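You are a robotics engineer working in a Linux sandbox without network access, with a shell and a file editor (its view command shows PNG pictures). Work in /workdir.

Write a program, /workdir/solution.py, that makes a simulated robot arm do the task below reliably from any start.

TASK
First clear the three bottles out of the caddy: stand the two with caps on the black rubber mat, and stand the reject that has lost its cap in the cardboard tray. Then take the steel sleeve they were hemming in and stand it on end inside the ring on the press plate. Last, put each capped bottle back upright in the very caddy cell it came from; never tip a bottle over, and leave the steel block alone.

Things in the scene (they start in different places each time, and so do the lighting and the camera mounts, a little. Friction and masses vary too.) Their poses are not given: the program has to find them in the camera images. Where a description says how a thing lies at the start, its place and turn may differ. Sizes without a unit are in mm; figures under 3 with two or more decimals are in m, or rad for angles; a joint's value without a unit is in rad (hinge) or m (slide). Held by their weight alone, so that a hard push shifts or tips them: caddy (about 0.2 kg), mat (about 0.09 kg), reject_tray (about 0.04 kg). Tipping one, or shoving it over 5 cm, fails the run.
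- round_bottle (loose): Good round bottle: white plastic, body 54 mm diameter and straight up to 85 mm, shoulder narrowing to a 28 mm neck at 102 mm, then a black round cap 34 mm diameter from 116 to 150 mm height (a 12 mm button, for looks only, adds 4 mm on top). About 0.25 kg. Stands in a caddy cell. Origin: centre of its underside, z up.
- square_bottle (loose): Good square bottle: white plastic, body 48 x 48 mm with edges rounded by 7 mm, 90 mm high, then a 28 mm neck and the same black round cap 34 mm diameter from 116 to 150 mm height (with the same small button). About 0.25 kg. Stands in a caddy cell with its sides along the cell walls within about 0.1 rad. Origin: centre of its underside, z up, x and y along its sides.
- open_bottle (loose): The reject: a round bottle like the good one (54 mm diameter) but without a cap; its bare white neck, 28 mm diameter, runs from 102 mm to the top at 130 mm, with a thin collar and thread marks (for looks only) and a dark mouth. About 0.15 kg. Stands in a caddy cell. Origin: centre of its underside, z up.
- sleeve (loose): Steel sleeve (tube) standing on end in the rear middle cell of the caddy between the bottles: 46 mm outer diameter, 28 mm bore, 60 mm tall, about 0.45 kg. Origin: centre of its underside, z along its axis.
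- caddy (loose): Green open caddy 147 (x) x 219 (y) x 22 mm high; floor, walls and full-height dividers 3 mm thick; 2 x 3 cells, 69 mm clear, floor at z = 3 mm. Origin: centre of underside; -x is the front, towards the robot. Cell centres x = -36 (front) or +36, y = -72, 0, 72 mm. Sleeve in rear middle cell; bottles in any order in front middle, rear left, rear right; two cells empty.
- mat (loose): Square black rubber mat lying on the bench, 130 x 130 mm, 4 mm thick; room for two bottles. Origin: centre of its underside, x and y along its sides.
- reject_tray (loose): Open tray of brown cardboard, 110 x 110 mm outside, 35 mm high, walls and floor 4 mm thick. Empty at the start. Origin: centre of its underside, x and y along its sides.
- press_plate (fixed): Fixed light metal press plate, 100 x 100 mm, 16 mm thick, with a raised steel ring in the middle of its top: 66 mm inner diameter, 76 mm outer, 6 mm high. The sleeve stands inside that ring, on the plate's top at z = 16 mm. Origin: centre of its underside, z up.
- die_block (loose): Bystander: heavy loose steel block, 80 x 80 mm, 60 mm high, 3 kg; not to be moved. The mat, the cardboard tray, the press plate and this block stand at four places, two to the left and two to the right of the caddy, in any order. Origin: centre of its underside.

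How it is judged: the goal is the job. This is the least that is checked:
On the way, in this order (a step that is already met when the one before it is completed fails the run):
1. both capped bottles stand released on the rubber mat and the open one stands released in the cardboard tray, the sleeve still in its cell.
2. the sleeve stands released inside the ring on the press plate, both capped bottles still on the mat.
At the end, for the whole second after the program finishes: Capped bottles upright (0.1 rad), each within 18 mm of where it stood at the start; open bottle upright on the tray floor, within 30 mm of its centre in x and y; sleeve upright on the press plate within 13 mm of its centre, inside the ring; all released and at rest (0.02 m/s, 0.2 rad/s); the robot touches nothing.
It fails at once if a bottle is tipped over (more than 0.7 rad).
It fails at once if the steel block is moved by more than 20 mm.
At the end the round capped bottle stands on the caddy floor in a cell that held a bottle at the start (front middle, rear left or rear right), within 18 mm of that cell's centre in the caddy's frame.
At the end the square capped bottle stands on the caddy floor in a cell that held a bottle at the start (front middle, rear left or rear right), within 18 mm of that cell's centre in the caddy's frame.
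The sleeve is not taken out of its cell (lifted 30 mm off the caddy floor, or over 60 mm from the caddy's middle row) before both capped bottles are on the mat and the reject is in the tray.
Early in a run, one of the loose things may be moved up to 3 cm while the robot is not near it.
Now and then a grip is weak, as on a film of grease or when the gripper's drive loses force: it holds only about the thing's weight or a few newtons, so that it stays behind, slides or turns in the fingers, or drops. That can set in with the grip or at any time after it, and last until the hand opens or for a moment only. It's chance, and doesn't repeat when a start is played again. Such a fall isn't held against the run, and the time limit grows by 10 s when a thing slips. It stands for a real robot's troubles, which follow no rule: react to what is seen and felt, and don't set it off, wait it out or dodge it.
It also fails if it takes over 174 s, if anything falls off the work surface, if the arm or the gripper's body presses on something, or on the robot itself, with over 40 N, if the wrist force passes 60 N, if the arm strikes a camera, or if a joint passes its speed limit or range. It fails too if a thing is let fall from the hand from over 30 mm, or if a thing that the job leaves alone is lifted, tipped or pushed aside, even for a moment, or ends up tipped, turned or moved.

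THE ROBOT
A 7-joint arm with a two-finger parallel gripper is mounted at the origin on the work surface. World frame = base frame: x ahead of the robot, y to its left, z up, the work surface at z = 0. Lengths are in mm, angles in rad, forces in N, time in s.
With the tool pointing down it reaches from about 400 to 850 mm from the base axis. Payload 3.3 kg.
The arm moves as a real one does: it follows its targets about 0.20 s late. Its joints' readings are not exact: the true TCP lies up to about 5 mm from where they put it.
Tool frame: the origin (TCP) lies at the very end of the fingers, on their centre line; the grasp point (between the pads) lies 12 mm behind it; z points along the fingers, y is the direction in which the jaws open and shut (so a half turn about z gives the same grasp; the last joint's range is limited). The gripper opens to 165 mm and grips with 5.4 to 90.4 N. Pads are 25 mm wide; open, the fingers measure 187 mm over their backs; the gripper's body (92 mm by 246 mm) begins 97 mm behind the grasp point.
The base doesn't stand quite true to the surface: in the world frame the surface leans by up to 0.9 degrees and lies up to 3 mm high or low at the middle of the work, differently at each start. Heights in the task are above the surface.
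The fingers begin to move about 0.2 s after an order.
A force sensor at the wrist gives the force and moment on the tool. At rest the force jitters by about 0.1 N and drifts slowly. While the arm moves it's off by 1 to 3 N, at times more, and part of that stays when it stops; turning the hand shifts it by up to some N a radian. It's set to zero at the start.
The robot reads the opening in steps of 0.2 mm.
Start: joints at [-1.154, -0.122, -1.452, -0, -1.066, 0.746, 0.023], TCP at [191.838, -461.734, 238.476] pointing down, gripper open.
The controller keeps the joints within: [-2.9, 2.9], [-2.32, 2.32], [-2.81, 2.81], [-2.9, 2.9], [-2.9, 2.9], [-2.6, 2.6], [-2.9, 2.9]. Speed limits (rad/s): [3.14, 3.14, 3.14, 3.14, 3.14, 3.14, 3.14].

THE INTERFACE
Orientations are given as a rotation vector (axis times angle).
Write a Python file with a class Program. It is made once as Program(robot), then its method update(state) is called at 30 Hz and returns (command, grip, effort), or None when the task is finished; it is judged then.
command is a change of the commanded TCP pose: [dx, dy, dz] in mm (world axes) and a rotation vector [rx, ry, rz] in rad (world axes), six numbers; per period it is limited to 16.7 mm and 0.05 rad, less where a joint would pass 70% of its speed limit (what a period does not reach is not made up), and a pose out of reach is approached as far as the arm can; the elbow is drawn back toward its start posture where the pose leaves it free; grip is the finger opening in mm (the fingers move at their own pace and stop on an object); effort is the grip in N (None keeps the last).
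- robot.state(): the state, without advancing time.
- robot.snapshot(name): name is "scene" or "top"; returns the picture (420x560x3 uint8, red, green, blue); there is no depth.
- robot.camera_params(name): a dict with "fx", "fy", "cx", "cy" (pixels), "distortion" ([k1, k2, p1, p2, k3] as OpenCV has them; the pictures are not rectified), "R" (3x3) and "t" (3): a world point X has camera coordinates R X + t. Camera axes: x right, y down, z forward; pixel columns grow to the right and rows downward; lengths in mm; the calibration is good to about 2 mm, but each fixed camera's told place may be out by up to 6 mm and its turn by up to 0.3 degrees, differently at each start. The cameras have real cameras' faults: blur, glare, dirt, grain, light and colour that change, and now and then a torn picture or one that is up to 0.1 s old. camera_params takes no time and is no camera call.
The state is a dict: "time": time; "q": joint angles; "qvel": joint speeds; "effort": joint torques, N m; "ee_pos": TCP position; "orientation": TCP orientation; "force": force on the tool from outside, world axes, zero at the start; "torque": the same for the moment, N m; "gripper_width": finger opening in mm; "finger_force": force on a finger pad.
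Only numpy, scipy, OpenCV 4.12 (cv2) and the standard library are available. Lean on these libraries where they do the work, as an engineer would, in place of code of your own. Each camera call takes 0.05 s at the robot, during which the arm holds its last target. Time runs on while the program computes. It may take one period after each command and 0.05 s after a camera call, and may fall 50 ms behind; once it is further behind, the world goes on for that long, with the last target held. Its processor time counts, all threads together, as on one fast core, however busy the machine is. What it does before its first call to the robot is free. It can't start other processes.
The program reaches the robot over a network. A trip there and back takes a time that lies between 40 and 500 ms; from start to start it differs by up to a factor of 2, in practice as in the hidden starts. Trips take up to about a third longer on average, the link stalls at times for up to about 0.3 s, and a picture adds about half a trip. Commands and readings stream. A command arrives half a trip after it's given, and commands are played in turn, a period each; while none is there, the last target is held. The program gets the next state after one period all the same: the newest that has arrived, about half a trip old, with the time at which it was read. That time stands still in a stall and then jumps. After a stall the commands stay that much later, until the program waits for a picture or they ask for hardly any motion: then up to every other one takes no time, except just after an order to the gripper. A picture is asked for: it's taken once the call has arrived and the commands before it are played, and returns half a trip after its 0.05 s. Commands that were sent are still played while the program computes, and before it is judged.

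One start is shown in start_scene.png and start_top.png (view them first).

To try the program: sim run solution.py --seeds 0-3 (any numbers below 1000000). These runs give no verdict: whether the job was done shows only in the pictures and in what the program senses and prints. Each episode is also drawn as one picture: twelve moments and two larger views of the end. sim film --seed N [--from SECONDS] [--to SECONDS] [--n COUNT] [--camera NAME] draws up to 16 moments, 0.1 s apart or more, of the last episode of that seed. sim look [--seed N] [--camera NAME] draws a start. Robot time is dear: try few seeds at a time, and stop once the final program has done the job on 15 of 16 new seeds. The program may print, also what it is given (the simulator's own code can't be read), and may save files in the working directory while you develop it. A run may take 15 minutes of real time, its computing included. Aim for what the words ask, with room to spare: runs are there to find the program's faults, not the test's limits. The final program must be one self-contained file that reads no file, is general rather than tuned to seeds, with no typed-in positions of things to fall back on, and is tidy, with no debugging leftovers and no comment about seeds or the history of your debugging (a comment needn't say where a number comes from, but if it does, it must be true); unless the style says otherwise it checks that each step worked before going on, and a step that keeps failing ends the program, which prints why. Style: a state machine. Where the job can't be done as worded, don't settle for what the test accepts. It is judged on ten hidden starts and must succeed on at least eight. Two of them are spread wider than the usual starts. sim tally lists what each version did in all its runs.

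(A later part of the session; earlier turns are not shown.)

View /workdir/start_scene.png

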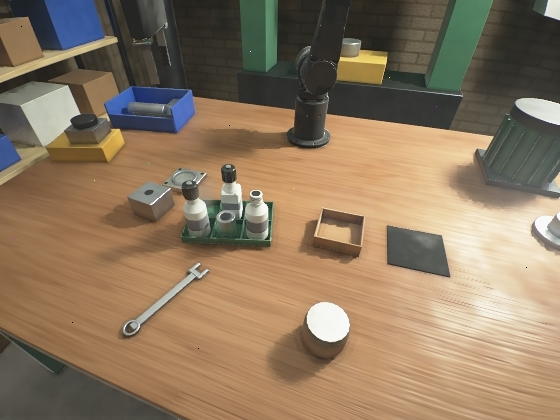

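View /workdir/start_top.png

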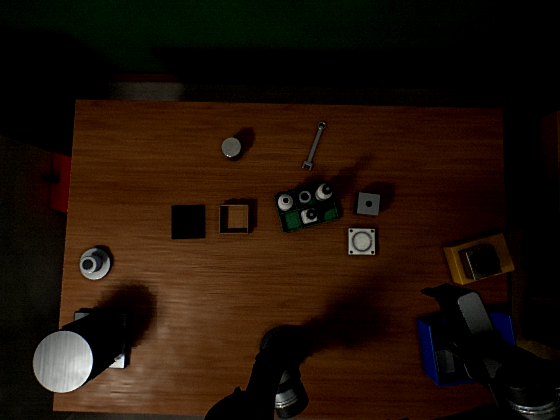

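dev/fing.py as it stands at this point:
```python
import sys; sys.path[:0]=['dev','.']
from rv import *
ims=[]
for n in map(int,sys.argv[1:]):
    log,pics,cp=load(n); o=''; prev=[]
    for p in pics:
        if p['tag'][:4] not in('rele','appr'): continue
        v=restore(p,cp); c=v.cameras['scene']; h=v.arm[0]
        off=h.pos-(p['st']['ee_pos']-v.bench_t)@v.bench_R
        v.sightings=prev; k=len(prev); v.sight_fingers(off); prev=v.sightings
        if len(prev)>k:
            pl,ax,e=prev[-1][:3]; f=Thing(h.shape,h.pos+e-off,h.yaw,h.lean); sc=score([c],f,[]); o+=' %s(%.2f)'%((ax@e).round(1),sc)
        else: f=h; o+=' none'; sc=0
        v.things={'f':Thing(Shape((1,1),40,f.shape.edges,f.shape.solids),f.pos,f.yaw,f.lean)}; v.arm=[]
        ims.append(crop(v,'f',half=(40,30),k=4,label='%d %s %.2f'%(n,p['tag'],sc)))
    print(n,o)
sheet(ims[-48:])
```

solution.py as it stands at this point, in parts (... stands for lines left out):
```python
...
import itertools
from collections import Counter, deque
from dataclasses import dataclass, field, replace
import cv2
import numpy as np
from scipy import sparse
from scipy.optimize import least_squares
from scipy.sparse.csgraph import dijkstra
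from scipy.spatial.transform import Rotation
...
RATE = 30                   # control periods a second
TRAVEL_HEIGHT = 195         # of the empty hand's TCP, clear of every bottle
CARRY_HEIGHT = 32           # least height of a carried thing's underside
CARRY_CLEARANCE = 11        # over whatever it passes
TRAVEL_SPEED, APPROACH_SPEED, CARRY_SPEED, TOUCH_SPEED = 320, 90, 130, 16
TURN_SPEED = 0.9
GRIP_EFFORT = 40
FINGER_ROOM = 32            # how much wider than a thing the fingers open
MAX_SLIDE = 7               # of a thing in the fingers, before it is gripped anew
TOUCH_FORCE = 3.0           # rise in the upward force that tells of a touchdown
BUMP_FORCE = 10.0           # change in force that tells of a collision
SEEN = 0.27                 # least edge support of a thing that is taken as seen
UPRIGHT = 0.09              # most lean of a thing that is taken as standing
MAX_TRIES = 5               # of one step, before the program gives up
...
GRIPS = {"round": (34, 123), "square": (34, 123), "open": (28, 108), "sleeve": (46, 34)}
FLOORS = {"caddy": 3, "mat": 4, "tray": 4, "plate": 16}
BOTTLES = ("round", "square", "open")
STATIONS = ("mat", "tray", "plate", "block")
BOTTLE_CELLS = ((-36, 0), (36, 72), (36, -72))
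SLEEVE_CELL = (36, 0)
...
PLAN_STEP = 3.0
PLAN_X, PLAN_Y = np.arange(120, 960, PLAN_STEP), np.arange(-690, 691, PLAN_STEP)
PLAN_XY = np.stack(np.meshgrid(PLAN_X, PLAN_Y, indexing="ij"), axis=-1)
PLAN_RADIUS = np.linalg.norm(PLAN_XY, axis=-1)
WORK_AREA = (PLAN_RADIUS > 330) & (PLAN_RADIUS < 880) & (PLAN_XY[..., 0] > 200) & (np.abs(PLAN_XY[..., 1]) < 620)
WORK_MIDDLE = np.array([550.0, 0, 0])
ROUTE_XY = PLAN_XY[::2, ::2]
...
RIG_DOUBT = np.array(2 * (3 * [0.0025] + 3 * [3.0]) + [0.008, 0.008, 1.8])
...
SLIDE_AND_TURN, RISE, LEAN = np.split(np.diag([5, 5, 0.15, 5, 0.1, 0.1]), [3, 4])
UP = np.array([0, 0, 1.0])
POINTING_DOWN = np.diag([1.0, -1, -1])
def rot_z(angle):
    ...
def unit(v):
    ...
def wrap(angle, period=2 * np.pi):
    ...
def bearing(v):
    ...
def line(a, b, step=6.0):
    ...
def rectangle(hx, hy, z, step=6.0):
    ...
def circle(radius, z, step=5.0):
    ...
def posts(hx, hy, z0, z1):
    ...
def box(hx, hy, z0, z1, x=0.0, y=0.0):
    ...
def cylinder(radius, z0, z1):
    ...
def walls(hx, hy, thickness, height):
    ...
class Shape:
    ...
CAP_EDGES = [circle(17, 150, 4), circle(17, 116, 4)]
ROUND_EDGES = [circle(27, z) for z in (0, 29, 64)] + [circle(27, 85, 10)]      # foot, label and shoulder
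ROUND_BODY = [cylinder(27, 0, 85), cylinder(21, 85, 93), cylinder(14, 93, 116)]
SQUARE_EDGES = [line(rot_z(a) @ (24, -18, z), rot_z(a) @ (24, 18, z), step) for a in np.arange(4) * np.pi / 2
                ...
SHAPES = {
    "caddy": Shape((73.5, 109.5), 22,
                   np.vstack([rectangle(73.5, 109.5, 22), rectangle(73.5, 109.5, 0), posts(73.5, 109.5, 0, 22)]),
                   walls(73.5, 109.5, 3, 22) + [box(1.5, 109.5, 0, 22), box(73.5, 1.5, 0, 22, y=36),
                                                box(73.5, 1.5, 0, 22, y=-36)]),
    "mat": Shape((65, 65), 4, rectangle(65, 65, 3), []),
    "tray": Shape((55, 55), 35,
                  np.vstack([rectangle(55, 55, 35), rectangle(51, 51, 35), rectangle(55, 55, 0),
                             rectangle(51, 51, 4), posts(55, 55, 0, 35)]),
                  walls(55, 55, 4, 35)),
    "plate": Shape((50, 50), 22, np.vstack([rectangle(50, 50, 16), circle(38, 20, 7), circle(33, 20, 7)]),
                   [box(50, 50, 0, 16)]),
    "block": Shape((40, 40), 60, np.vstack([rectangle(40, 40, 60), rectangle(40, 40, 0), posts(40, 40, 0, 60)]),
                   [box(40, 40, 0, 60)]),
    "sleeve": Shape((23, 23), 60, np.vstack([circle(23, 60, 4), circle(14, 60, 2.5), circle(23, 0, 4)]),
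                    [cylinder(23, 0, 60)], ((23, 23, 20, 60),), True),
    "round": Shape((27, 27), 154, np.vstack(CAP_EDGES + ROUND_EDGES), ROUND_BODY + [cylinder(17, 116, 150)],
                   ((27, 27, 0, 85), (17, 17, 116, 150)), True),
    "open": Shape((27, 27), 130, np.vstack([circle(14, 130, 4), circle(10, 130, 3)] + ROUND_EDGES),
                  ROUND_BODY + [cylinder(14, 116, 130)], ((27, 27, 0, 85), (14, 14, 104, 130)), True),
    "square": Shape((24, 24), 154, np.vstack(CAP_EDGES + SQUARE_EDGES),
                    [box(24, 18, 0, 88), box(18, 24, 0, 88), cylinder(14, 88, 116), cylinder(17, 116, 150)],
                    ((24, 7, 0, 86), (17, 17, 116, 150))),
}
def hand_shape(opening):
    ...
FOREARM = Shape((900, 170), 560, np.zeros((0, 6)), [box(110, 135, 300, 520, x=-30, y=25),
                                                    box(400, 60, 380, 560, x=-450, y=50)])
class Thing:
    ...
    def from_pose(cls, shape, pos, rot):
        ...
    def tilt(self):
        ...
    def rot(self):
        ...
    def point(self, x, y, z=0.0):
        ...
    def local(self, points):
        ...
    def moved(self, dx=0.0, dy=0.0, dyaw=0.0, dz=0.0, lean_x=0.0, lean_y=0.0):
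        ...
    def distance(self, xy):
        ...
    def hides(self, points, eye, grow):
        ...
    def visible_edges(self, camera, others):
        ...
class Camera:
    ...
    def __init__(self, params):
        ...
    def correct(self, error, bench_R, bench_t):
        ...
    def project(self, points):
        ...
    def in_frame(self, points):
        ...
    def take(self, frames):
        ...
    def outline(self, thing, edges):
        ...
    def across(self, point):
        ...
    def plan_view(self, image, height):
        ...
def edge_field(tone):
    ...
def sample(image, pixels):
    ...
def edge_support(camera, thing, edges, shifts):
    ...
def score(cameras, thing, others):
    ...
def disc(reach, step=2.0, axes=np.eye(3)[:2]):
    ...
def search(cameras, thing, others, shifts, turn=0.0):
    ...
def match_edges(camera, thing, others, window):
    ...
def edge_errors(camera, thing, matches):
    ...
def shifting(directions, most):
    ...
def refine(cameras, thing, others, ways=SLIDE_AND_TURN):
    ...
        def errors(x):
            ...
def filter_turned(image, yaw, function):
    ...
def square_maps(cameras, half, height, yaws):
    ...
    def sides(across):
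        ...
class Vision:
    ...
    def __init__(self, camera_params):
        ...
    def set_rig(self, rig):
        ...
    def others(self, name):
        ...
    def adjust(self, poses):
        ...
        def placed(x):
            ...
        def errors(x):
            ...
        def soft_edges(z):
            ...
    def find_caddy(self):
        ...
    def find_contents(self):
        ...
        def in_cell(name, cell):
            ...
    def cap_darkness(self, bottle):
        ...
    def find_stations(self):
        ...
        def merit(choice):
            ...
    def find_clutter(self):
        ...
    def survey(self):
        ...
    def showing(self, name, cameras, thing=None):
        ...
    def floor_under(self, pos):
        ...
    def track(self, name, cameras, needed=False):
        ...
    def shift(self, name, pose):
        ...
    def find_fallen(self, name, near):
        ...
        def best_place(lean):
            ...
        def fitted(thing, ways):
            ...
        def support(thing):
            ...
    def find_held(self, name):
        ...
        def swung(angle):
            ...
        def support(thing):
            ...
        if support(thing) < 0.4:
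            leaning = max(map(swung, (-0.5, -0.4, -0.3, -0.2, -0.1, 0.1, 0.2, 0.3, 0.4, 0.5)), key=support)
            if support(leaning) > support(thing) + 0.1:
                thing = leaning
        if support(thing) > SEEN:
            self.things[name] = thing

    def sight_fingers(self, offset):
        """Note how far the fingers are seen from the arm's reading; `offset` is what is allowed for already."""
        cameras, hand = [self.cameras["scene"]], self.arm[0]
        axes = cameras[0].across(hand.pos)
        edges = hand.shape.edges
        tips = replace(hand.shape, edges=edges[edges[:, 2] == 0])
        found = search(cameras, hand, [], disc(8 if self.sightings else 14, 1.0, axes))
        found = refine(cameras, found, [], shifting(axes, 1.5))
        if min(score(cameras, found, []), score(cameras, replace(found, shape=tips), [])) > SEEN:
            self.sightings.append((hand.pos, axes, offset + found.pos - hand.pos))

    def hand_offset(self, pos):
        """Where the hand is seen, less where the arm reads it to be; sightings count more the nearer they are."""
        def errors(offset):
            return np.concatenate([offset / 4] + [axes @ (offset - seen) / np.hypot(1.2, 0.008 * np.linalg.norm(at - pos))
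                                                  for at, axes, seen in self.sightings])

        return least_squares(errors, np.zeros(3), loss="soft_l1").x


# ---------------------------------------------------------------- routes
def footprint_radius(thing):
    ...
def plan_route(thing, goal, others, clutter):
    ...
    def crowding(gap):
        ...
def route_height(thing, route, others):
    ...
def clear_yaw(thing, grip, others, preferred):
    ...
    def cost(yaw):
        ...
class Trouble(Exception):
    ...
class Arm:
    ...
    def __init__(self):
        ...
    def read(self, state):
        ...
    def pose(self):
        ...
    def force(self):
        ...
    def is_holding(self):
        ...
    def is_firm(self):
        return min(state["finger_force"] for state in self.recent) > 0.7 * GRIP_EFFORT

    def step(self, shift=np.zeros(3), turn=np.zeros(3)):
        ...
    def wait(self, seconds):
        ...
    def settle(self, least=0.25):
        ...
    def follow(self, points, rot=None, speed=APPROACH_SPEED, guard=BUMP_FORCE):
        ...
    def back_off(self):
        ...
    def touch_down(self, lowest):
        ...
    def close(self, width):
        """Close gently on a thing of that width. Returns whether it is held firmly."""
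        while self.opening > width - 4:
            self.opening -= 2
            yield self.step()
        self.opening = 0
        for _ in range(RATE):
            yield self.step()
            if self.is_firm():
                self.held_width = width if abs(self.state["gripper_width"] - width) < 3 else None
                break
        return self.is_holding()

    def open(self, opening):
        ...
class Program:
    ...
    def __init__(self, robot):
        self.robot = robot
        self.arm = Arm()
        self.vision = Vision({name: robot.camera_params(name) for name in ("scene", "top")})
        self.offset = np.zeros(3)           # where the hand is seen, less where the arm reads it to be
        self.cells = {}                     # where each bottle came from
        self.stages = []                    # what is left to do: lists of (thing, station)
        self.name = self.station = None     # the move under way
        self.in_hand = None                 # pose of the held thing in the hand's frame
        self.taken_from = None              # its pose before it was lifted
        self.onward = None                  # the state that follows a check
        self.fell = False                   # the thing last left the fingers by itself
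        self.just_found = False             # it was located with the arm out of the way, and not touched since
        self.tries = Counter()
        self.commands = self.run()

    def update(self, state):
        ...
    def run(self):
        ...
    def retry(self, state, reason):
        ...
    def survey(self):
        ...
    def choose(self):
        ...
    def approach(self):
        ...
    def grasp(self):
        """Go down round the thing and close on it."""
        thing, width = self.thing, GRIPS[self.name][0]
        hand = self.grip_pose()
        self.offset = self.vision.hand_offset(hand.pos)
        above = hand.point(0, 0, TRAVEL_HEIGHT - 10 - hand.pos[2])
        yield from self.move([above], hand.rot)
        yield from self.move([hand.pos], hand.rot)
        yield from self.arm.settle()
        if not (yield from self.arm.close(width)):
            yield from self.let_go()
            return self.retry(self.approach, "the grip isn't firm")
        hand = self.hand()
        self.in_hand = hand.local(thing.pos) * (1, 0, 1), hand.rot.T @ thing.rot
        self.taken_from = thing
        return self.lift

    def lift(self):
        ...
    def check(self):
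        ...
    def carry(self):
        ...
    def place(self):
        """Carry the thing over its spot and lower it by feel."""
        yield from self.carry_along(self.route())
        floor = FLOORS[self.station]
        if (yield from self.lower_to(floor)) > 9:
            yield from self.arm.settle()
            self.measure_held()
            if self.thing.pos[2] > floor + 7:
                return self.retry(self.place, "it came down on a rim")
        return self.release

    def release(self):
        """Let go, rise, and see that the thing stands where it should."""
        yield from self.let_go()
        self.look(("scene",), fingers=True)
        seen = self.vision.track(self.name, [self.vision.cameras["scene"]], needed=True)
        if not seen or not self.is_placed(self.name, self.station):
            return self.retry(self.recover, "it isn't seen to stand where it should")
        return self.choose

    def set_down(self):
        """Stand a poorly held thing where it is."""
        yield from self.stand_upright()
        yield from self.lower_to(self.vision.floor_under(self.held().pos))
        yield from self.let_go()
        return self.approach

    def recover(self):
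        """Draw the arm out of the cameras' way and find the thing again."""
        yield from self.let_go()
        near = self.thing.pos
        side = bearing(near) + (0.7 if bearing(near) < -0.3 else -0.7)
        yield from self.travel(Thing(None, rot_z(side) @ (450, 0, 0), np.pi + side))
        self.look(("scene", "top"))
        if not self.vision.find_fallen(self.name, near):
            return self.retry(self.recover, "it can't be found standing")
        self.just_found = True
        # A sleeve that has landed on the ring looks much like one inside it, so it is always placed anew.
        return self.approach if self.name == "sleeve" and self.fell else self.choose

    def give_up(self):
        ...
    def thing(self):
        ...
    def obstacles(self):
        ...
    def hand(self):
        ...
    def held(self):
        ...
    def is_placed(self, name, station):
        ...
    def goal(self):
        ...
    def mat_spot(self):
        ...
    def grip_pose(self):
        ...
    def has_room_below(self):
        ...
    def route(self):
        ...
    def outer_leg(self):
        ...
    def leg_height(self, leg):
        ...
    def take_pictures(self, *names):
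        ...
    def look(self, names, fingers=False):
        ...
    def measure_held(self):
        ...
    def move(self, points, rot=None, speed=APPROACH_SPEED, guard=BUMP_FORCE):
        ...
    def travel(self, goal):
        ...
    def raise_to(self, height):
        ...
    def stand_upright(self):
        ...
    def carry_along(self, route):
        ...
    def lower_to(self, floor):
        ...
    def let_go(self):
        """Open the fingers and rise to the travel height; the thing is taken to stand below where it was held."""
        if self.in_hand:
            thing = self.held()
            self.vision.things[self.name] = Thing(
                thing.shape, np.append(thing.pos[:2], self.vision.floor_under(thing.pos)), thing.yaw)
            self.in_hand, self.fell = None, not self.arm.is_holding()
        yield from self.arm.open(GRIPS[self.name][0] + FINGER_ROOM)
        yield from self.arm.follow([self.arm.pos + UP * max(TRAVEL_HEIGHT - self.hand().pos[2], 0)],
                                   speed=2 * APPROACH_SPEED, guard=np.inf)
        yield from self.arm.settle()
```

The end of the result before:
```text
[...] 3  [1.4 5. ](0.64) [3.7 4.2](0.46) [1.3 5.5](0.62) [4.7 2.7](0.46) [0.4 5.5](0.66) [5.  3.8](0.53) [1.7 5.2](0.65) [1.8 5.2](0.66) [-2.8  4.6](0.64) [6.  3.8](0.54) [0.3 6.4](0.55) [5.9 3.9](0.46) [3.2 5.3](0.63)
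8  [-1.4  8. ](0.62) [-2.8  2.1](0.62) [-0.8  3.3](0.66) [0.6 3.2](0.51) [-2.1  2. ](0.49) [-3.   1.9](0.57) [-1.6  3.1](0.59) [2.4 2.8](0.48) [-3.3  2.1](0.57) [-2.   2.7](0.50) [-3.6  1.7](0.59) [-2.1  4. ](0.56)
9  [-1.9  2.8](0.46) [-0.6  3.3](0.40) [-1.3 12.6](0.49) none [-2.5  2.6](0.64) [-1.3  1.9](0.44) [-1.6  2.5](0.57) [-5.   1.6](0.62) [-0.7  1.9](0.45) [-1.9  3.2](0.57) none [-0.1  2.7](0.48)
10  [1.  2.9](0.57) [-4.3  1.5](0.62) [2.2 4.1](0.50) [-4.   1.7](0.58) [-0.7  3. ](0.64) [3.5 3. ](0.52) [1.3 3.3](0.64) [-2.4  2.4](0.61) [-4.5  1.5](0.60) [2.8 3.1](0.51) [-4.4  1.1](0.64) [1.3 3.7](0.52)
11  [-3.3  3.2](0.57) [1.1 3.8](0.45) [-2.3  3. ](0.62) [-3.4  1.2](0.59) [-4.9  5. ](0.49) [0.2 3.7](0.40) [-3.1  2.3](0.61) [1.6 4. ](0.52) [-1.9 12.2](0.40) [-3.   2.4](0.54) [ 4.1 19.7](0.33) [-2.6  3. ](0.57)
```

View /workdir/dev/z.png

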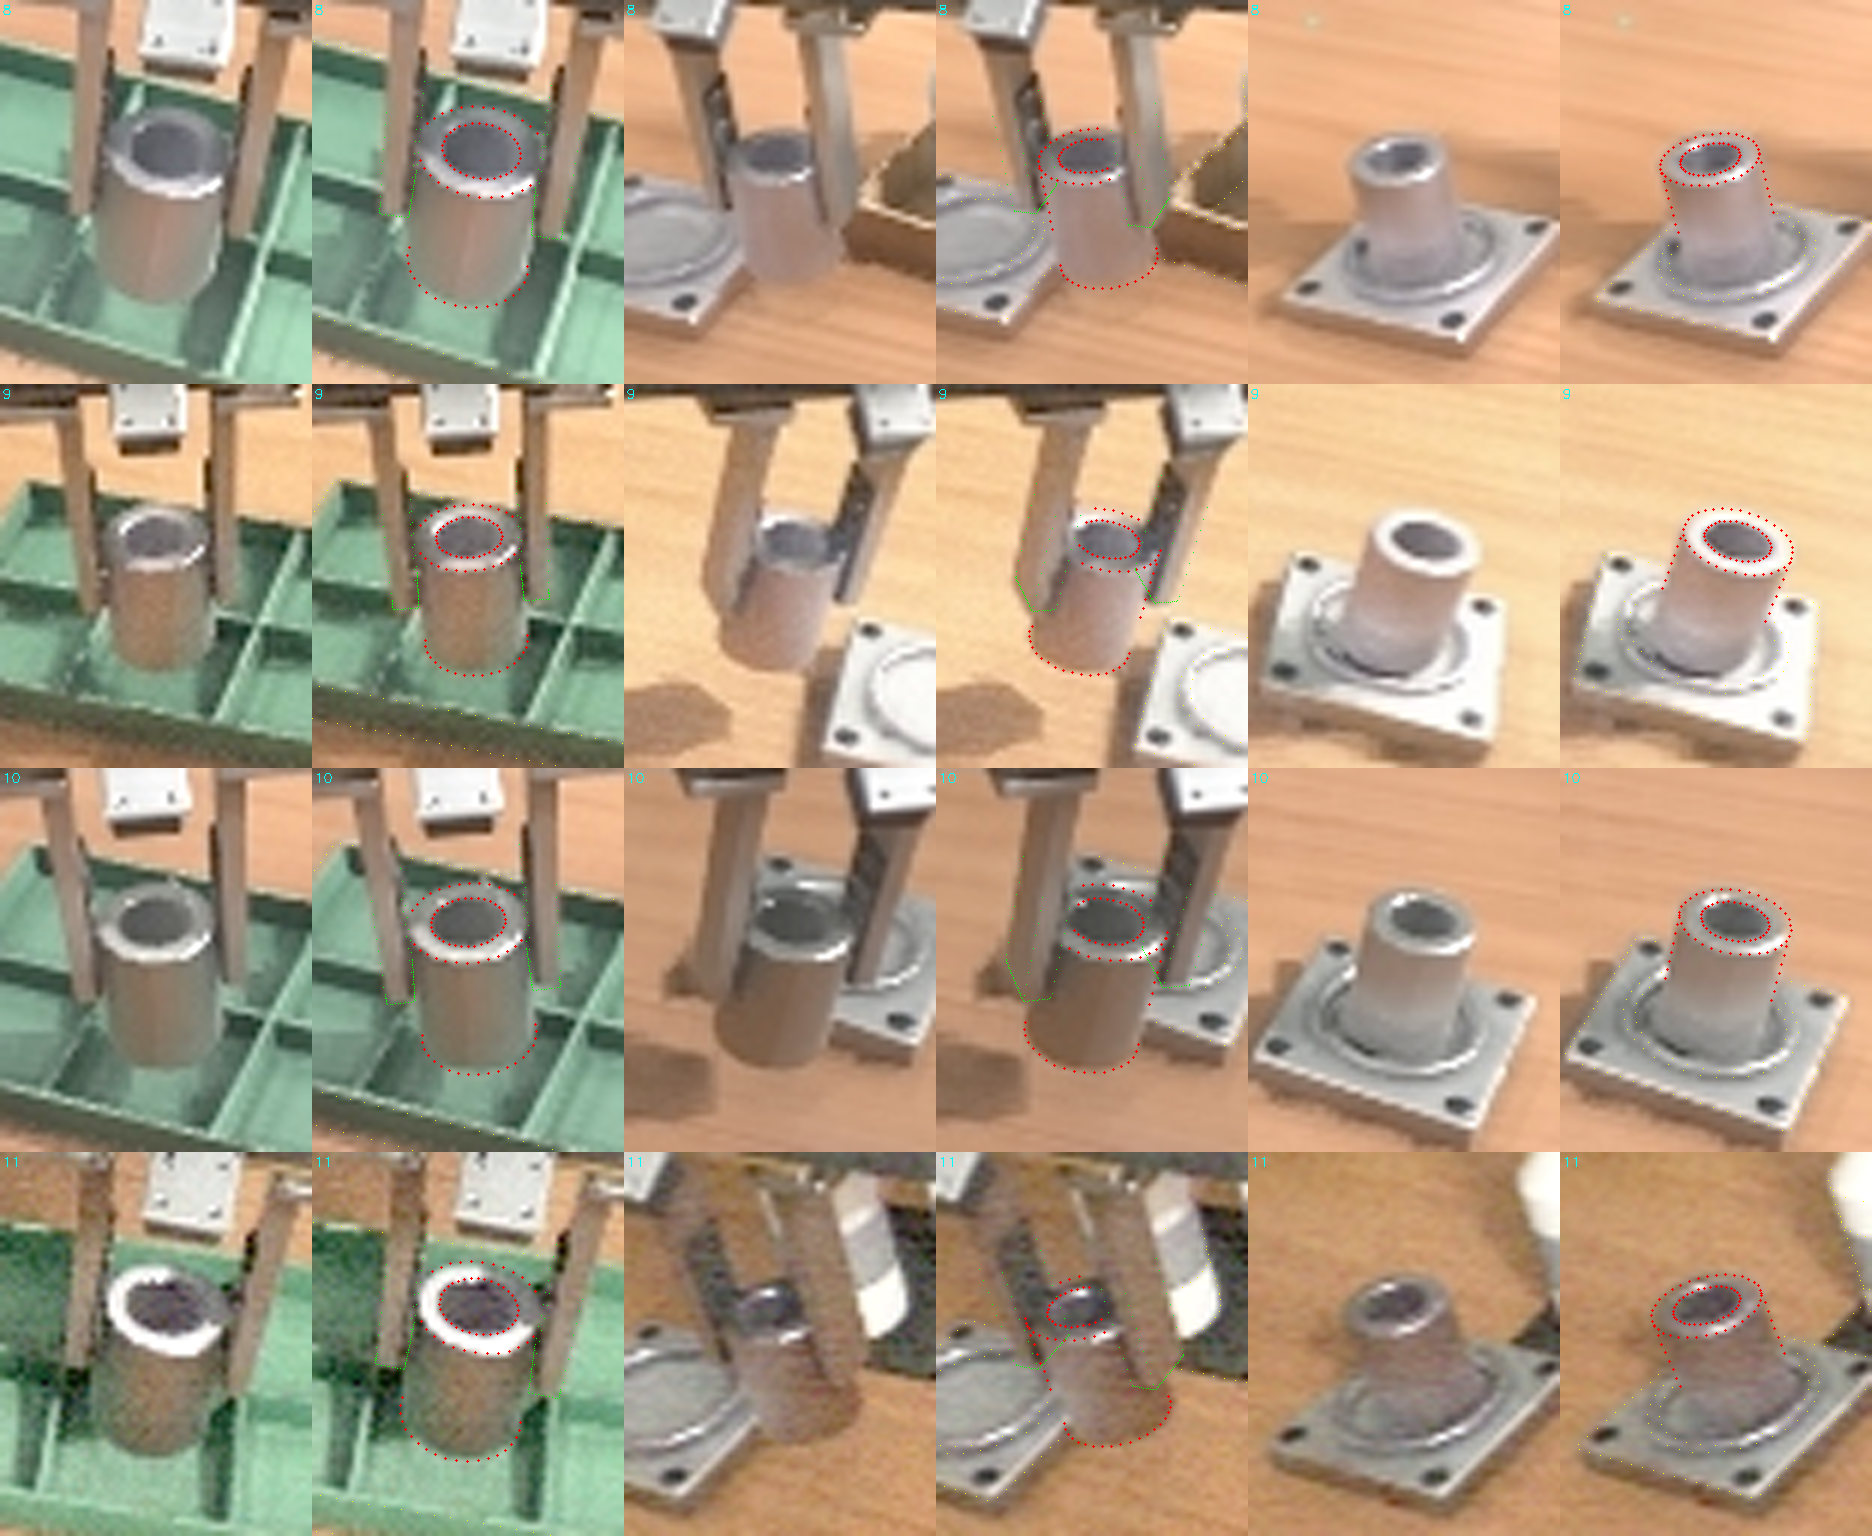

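```bash
cd /workdir; python3 - <<'E'
s=open('solution.py').read()
def rep(a,b):
    global s
    assert a in s,a
    s=s.replace(a,b)
def cut(s,a,b,new=''):
    i=s.index(a); j=s.index(b,i); return s[:i]+new+s[j:]
s=cut(s,'    def sight_fingers','    def hand_offset','''    def sight_fingers(self, offset):
        """Note how far the fingers are seen from the arm's reading; `offset` is what is allowed for already."""
        camera, hand = self.cameras["scene"], self.arm[0]
        axes = camera.across(hand.pos)
        expected = self.hand_offset(hand.pos) - offset
        found = search([camera], hand, [], expected + disc(7 if self.sightings else 12, 1.0, axes))
        # Only the edges across the fingers' ends tell how far along the fingers the fit belongs.
        edges, along = hand.shape.edges, unit(np.diff(camera.project(hand.pos + np.outer((0, 9), UP)), axis=0))[0]
        ends = replace(hand.shape, edges=edges[np.abs(camera.outline(hand, edges)[1] @ along) > 0.5])
        level = found.pos[2] - hand.pos[2] - expected[2]
        tips = search([camera], replace(found, shape=ends), [], np.outer(np.arange(-9, 9.1, 0.5) - level, UP))
        found = refine([camera], replace(tips, shape=hand.shape), [], shifting(axes[:1], 2))
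        if min(score([camera], found, []), score([camera], tips, [])) > SEEN + 0.08:
            self.sightings.append((hand.pos, axes, offset + found.pos - hand.pos))

'''.replace('level','rise'))
rep('''> 0.7 * GRIP_EFFORT

''','''> 0.9 * GRIP_EFFORT

''')
rep('''            if self.is_firm():
                self.held_width = width if abs(self.state["gripper_width"] - width) < 3 else None
                break
        return self.is_holding()''','''            if min(state["finger_force"] for state in self.recent) > 1:
                break
        yield from self.wait(0.1)
        self.held_width = width if self.is_firm() and abs(self.state["gripper_width"] - width) < 3 else None
        return self.is_holding()''')
s=cut(s,'        floor = FLOORS[self.station]\n','    def set_down','''        floor = FLOORS[self.station]
        too_high = yield from self.lower_to(floor)
        if too_high > 9:
            yield from self.arm.settle()
            self.measure_held()
            if self.thing.pos[2] > floor + 7:
                return self.retry(self.place, "it came down on a rim")
        self.unsure = self.station == "plate" and too_high > 4.5
        return self.release

    def release(self):
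        """Let go, rise, and see that the thing stands where it should."""
        yield from self.let_go()
        self.look(("scene",), fingers=True)
        seen = self.vision.track(self.name, [self.vision.cameras["scene"]], needed=True)
        if not seen or not self.is_placed(self.name, self.station):
            return self.retry(self.recover, "it isn't seen to stand where it should")
        if self.unsure:
            return self.retry(self.approach, "it may rest on the ring")
        return self.choose

''')
rep('''        self.fell = False                   # the thing last left the fingers by itself
''','''        self.unsure = False                 # the sleeve may rest on the ring, which looks much like standing in it
''')
rep('''        # A sleeve that has landed on the ring looks much like one inside it, so it is always placed anew.
        return self.approach if self.name == "sleeve" and self.fell else self.choose''','''        return self.approach if self.unsure else self.choose''')
rep('''            self.in_hand, self.fell = None, not self.arm.is_holding()
''','''            self.in_hand = None
''')
rep('''        self.taken_from = thing
''','''        self.taken_from, self.unsure = thing, self.name == "sleeve"
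''')
open('solution.py','w').write(s)
E
python3 dev/fing.py 1 2 3 8 9 10 11
cat > dev/drop.py <<'E'

import random as _rnd
_Q=Program
class Program(_Q):
    def __init__(s,robot):
        _Q.__init__(s,robot); s.rng=_rnd.Random(int(abs(s.cp['top']['t'][0])*1000)); s.moves=sorted(s.rng.sample(range(6),2)); s.count=-1; s.last=None; s.dist=0; s.left=0; s.at=None
    def update(s,st):
        r=_Q.update(s,st)
        if r is None: return r
        if s.tag[:4]=='lift' and s.last!=(s.name,s.station):
            s.last=(s.name,s.station); s.count+=1; s.dist=0; s.at=None
            if s.count in s.moves: s.at=s.rng.uniform(.05,1.05)*np.linalg.norm((s.goal().pos-s.thing.pos)[:2])
        if s.tag[:4] in('carr','plac'):
            s.dist+=np.linalg.norm(r[0][:3])
            if s.at and s.dist>s.at: s.at=None; s.left=7; print('DROP',s.name,s.station,st['time'],s.held().pos)
        if s.left:
            s.left-=1; return r[0],GRIPS[s.name][0]+1.5,r[2]
        return r
E
cat > dev/godrop.sh <<'E'
cd /workdir; cat solution.py dev/wrap.py dev/drop.py > dev/dropped.py; sim run dev/dropped.py --seeds $1
E
```

```text
1  [0.6 3.3](0.58) [-3.1  3. ](0.57) [1.2 4.2](0.57) [-2.5  3.2](0.46) [0.6 3.5](0.62) [1.9 4.4](0.43) none [2.4 4.3](0.52) none [1.8 4.5](0.49) [-3.6  1.7](0.45) [0.6 4.5](0.52)
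2  none [-2.3  2.6](0.54) [-0.5  3.1](0.56) [-2.3  2.5](0.51) [-0.7 -1.1](0.37) none none [0.  2.3](0.48) [-0.1  2.6](0.42) none none [-0.7  4.5](0.49) none [-2.   3.5](0.57)
3  [1.4 4.2](0.62) [3.5 3.9](0.46) [1.3 4.6](0.60) [4.8 2.9](0.47) [0.4 4.9](0.64) [4.3 2.8](0.53) [1.7 4.6](0.65) [1.8 4.6](0.65) [-2.7  4. ](0.64) [6.3 3.1](0.55) [0.4 6. ](0.55) [5.9 2. ](0.43) [3.1 5.5](0.63)
8  [-1.3  1.6](0.59) [-2.7  1.7](0.62) [-0.8  2.4](0.64) [0.2 1.4](0.48) [-2.1  1.3](0.48) [-2.9  0.7](0.54) [-1.6  2.5](0.57) [1.9 2. ](0.50) [-3.3  0.7](0.52) none [-3.6  0.6](0.55) [-2.5  2.9](0.57)
9  [-1.9  1.3](0.44) [-1.   1.9](0.42) [-1.3  0.5](0.43) none [-2.5  1.3](0.60) [-2.   0.1](0.44) [-1.7  1.1](0.53) [-4.7  0.9](0.63) [-0.8  0.6](0.42) [-1.6  2.1](0.56) none [0.2 0.6](0.44)
10  none [-4.1  1.1](0.62) none [-3.9  1.3](0.58) [-0.7  2.3](0.62) [3.2 2.3](0.53) [1.3 2.5](0.63) [-2.1  1.7](0.61) [-4.5  0.7](0.57) [2.6 2.5](0.51) [-4.4  0.5](0.61) [1.3 2.9](0.53)
11  none [0.8 3.2](0.45) [-2.3  2.9](0.61) [-3.4  1.2](0.59) none [-0.2  2.9](0.40) [-3.   1.6](0.59) [1.5 4. ](0.52) none [-2.9  1.8](0.53) none [-2.4  2.5](0.57)
```

```bash
cd /workdir; python3 - <<'E'
s=open('solution.py').read()
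a='''        if min(score([camera], found, []), score([camera], tips, [])) > SEEN + 0.08:
            self.sightings.append((hand.pos, axes, offset + found.pos - hand.pos))
'''
assert a in s
s=s.replace(a,'''        if score([camera], found, []) > SEEN + 0.05:
            seen_in = axes if score([camera], tips, []) > SEEN + 0.05 else axes[:1]
            self.sightings.append((hand.pos, seen_in, offset + found.pos - hand.pos))
''')
open('solution.py','w').write(s)
E
sh dev/godrop.sh 8-11
```

```text
seed 8: ran (141.1 s, 7.01 s of it while the program computed)
  peaks (forces smoothed over 0.04 s; joint_speed as a share of its limit): {'wrist_N': 15.21, 'joint_speed': 0.32}
  printed:
    6s round>mat e[ 0.3 -2.4  0.2] n1 held([-0.2  0.2  0.2] t0.00 s0.49) held([-2.9  1.8  1.2] t0.00 s0.49) td-2.6 off[ 28.8 -26.1] sc0.55
    26s square>mat e[-1.1 -2.5  0.4] n3 held([-0.2  0.2  0.2] t0.00 s0.45) held([-2.1  1.1  1. ] t0.00 s0.46) td-1.4 off[-26.2  26.8] sc0.55
    DROP open tray 53.625 [565.3 301.2  46.6]
    59.9 s, open to tray: it isn't seen to stand where it should; trying again.
    43s open>tray e[-1.4 -2.8 -0.2] n5 held([-0.2 -0.6  0.3] t0.00 s0.53) held([ 1. -0. -1.] t0.00 s0.54) held([-36.7  -6.5 -24.9] t0.30 s0.30) td17.2 off[-36.2  -4.9] sc0.05
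     FOUND [564.1 373.2   4. ] [0.0, 0.0] sc0.47
    67s sleeve>plate e[-1.3 -2.7 -0.2] n7 held([-0.1  0.2  0.1] t0.00 s0.48) held([ 0.9 -1.  -1.2] t0.00 s0.46) td1.1 off[1.  0.3] sc0.52
    DROP square caddy 94.6 [ 598.2 -235.4   32.8]
    95.2 s, square to caddy: it slipped out of the fingers; trying again.
    88s square>caddy e[-3.6 -2.5  0.9] n9 held([-1.2  0.6  0.3] t0.00 s0.55) FOUND [ 577.3 -191.9    0. ] [0.0, 0.0] sc0.50
    105s square>caddy e[-3.4 -2.7  0.2] n10 held([-0.7  0.9 -0.1] t0.00 s0.51) held([ 0.4 -0.1 -0.4] t0.00 s0.49) td1.0 off[0.9 0.4] sc0.51
    122s round>caddy e[-3.5 -2.4  1. ] n12 held([-1.2  0.7  0.1] t0.00 s0.56) held([ 1.8 -1.6 -1.3] t0.00 s0.43) td2.8 off[ 0.2 -2.2] sc0.54
    Job done in 139.7 s.
    SAG 16 (54.025, 6.935150860035719, 'plac:op') (95.1667, 0.0, 'carr:sq') 0.0
    first [-0.9 -2.9 -0.5]
    log 13
seed 9: ran (146.91 s, 5.38 s of it while the program computed)
  peaks (forces smoothed over 0.04 s; joint_speed as a share of its limit): {'wrist_N': 23.17, 'joint_speed': 0.31}
  printed:
    5s open>tray e[-0.7 -0.2  1.2] n1 held([ 1.2  1.1 -1.5] t0.00 s0.50) held([-1.8  3.4 -1.3] t0.00 s0.60) td1.9 off[-1.3 -0.1] sc0.56
    25s round>mat e[-3.6  0.1  0.1] n3 held([-0.1 -0.3  0.2] t0.00 s0.58) held([ 0.4 -1.1 -0.9] t0.00 s0.55) td-2.4 off[31.3 24.7] sc0.55
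    45s square>mat e[-4.4 -1.  -0.1] n5 held([-0.3  0.6  0.1] t0.00 s0.53) held([-0.1 -1.2 -0.2] t0.00 s0.47) td-0.2 off[-25.2 -28.5] sc0.47
    DROP sleeve plate 73.6583 [601.  244.8  32.8]
    74.2 s, sleeve to plate: the hand ran into something; trying again.
    63s sleeve>plate e[-4.7 -1.  -0.1] n7 held([-0.5  0.8  0.2] t0.00 s0.56) held([ 0.5 -1.4 -0.6] t0.00 s0.49) FOUND [584.7 221.5   0. ] [0.0, 0.0] sc0.56
    82s sleeve>plate e[-4.7 -1.2  0.2] n8 held([-0.1  0.4  0.1] t0.00 s0.50) td-0.5 off[ 1.3 -0.9] sc0.50
    96s square>caddy e[-4.6 -1.3 -0. ] n10 held([-1.4 -1.2  1.4] t0.00 s0.44) held([-0.3  2.3  0.2] t0.00 s0.56) td2.0 off[-1.4  2.2] sc0.57
    DROP round caddy 120.175 [366.4 431.3  33.1]
    120.7 s, round to caddy: it slipped out of the fingers; trying again.
    114s round>caddy e[-3.9 -1.2  0.1] n12 held([-0.5 -0.4  0.5] t0.00 s0.53) FOUND [405.5 413.2   0. ] [0.0, 0.0] sc0.60
    128s round>caddy e[-4.1 -1.2  0.2] n12 held([-0.3 -0.5  0.1] t0.00 s0.57) held([-2.9  3.8  0.4] t0.00 s0.53) td2.6 off[-1.3 -0.5] sc0.58
    Job done in 145.5 s.
    SAG 16 (73.9167, 12.484617244524543, 'plac:sl') (120.675, 0.0, 'carr:ro') 0.0
    first [-2.1 -0.6  0.5]
    log 14
seed 10: ran (154.32 s, 6.89 s of it while the program computed)
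  peaks (forces smoothed over 0.04 s; joint_speed as a share of its limit): {'wrist_N': 18.89, 'joint_speed': 0.29}
  printed:
    5s round>mat e[-1.6  0.9  1.6] n1 held([-0.3  0.1  0.2] t0.00 s0.59) held([ 0.4  0.1 -0.4] t0.00 s0.54) td-1.0 off[29.6 26.2] sc0.61
    24s square>mat e[-2.2  0.3  1.2] n3 held([-1.4  1.1  0.4] t0.00 s0.57) held([ 0.1 -0.2 -0.2] t0.00 s0.51) td-0.3 off[-25.1 -27.1] sc0.57
    44s open>tray e[-3.   0.3  0.7] n5 held([-0.6  0.3  0.3] t0.00 s0.58) held([ 0.5 -0.5 -0.7] t0.00 s0.49) td0.2 off[ 1.8 -0.2] sc0.51
    DROP sleeve plate 72.825 [762.8 -53.9  34.3]
    73.4 s, sleeve to plate: it slipped out of the fingers; trying again.
    65s sleeve>plate e[-2.7  0.   0.9] n7 held([-1.1  0.8  0.5] t0.00 s0.59) FOUND [762.9 -96.2   0. ] [0.0, 0.0] sc0.63
    82s sleeve>plate e[-3.1 -0.   0.7] n8 held([-1.4  0.7  0.4] t0.00 s0.58) held([-0.3  1.2 -1.1] t0.00 s0.39) td0.5 off[1.3 0.9] sc0.52
    DROP square caddy 108.825 [505.4 254.9  32.5]
    109.4 s, square to caddy: it slipped out of the fingers; trying again.
    102s square>caddy e[-3.6 -0.5 -0.2] n10 held([-0.3 -0.6  0.1] t0.00 s0.53) FOUND [510.9 208.6   0. ] [0.0, 0.0] sc0.48
    117s square>caddy e[-3.8 -0.6 -0.3] n11 held([-0.2  0.4  0.2] t0.00 s0.53) held([-0.6 -0.3  0.7] t0.00 s0.52) td1.1 off[-0.1 -1.2] sc0.61
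    137s round>caddy e[-3.7 -0.6 -0.2] n13 held([-0.2  0.   0.2] t0.00 s0.61) held([-1.1  2.2  0.4] t0.00 s0.58) td1.5 off[-0.6 -1.9] sc0.61
    Job done in 152.9 s.
    SAG 16 (73.1333, 0.7972460241580848, 'carr:sl') (109.3583, 0.0, 'carr:sq') 0.0
    first [-2.8  0.5  1. ]
    log 15
seed 11: ran (40.55 s, 7.02 s of it while the program computed)
  peaks (forces smoothed over 0.04 s; joint_speed as a share of its limit): {'wrist_N': 3.17, 'joint_speed': 0.27}
  printed:
    DROP open tray 15.6417 [ 478.6 -228.3   47. ]
    16.3 s, open to tray: it slipped out of the fingers; trying again.
    21.3 s, open to tray: it can't be found standing; trying again.
    5s open>tray e[-1.3 -3.1  5.2] n1 held([-0.6  0.3  0.5] t0.00 s0.54) held([-0.1  0.2 -0. ] t0.00 s0.50) FOUND [ 477.8 -310.     4. ] [0.0, 0.0] sc0.06
    25.1 s, open to tray: it can't be found standing; trying again.
     FOUND [ 477.8 -310.     4. ] [0.0, 0.0] sc0.06
    29.0 s, open to tray: it can't be found standing; trying again.
     FOUND [ 477.8 -310.     4. ] [0.0, 0.0] sc0.06
    32.6 s, open to tray: it can't be found standing; trying again.
     FOUND [ 477.8 -310.     4. ] [0.0, 0.0] sc0.06
    Giving up on open to tray: it can't be found standing.
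     FOUND [ 477.8 -310.     4. ] [0.0, 0.0] sc0.07
    SAG 7 (16.0917, 0.0013759955751879716, 'plac:op') (16.3083, 0.0, 'plac:op') 0.0
    first [-3.  -4.1  4.5]
    log 12
seed 8 drawn, picture: /workdir/pics/film_30_8.png
seed 9 drawn, picture: /workdir/pics/film_30_9.png
seed 10 drawn, picture: /workdir/pics/film_30_10.png
seed 11 drawn, picture: /workdir/pics/film_30_11.png
4 run
```

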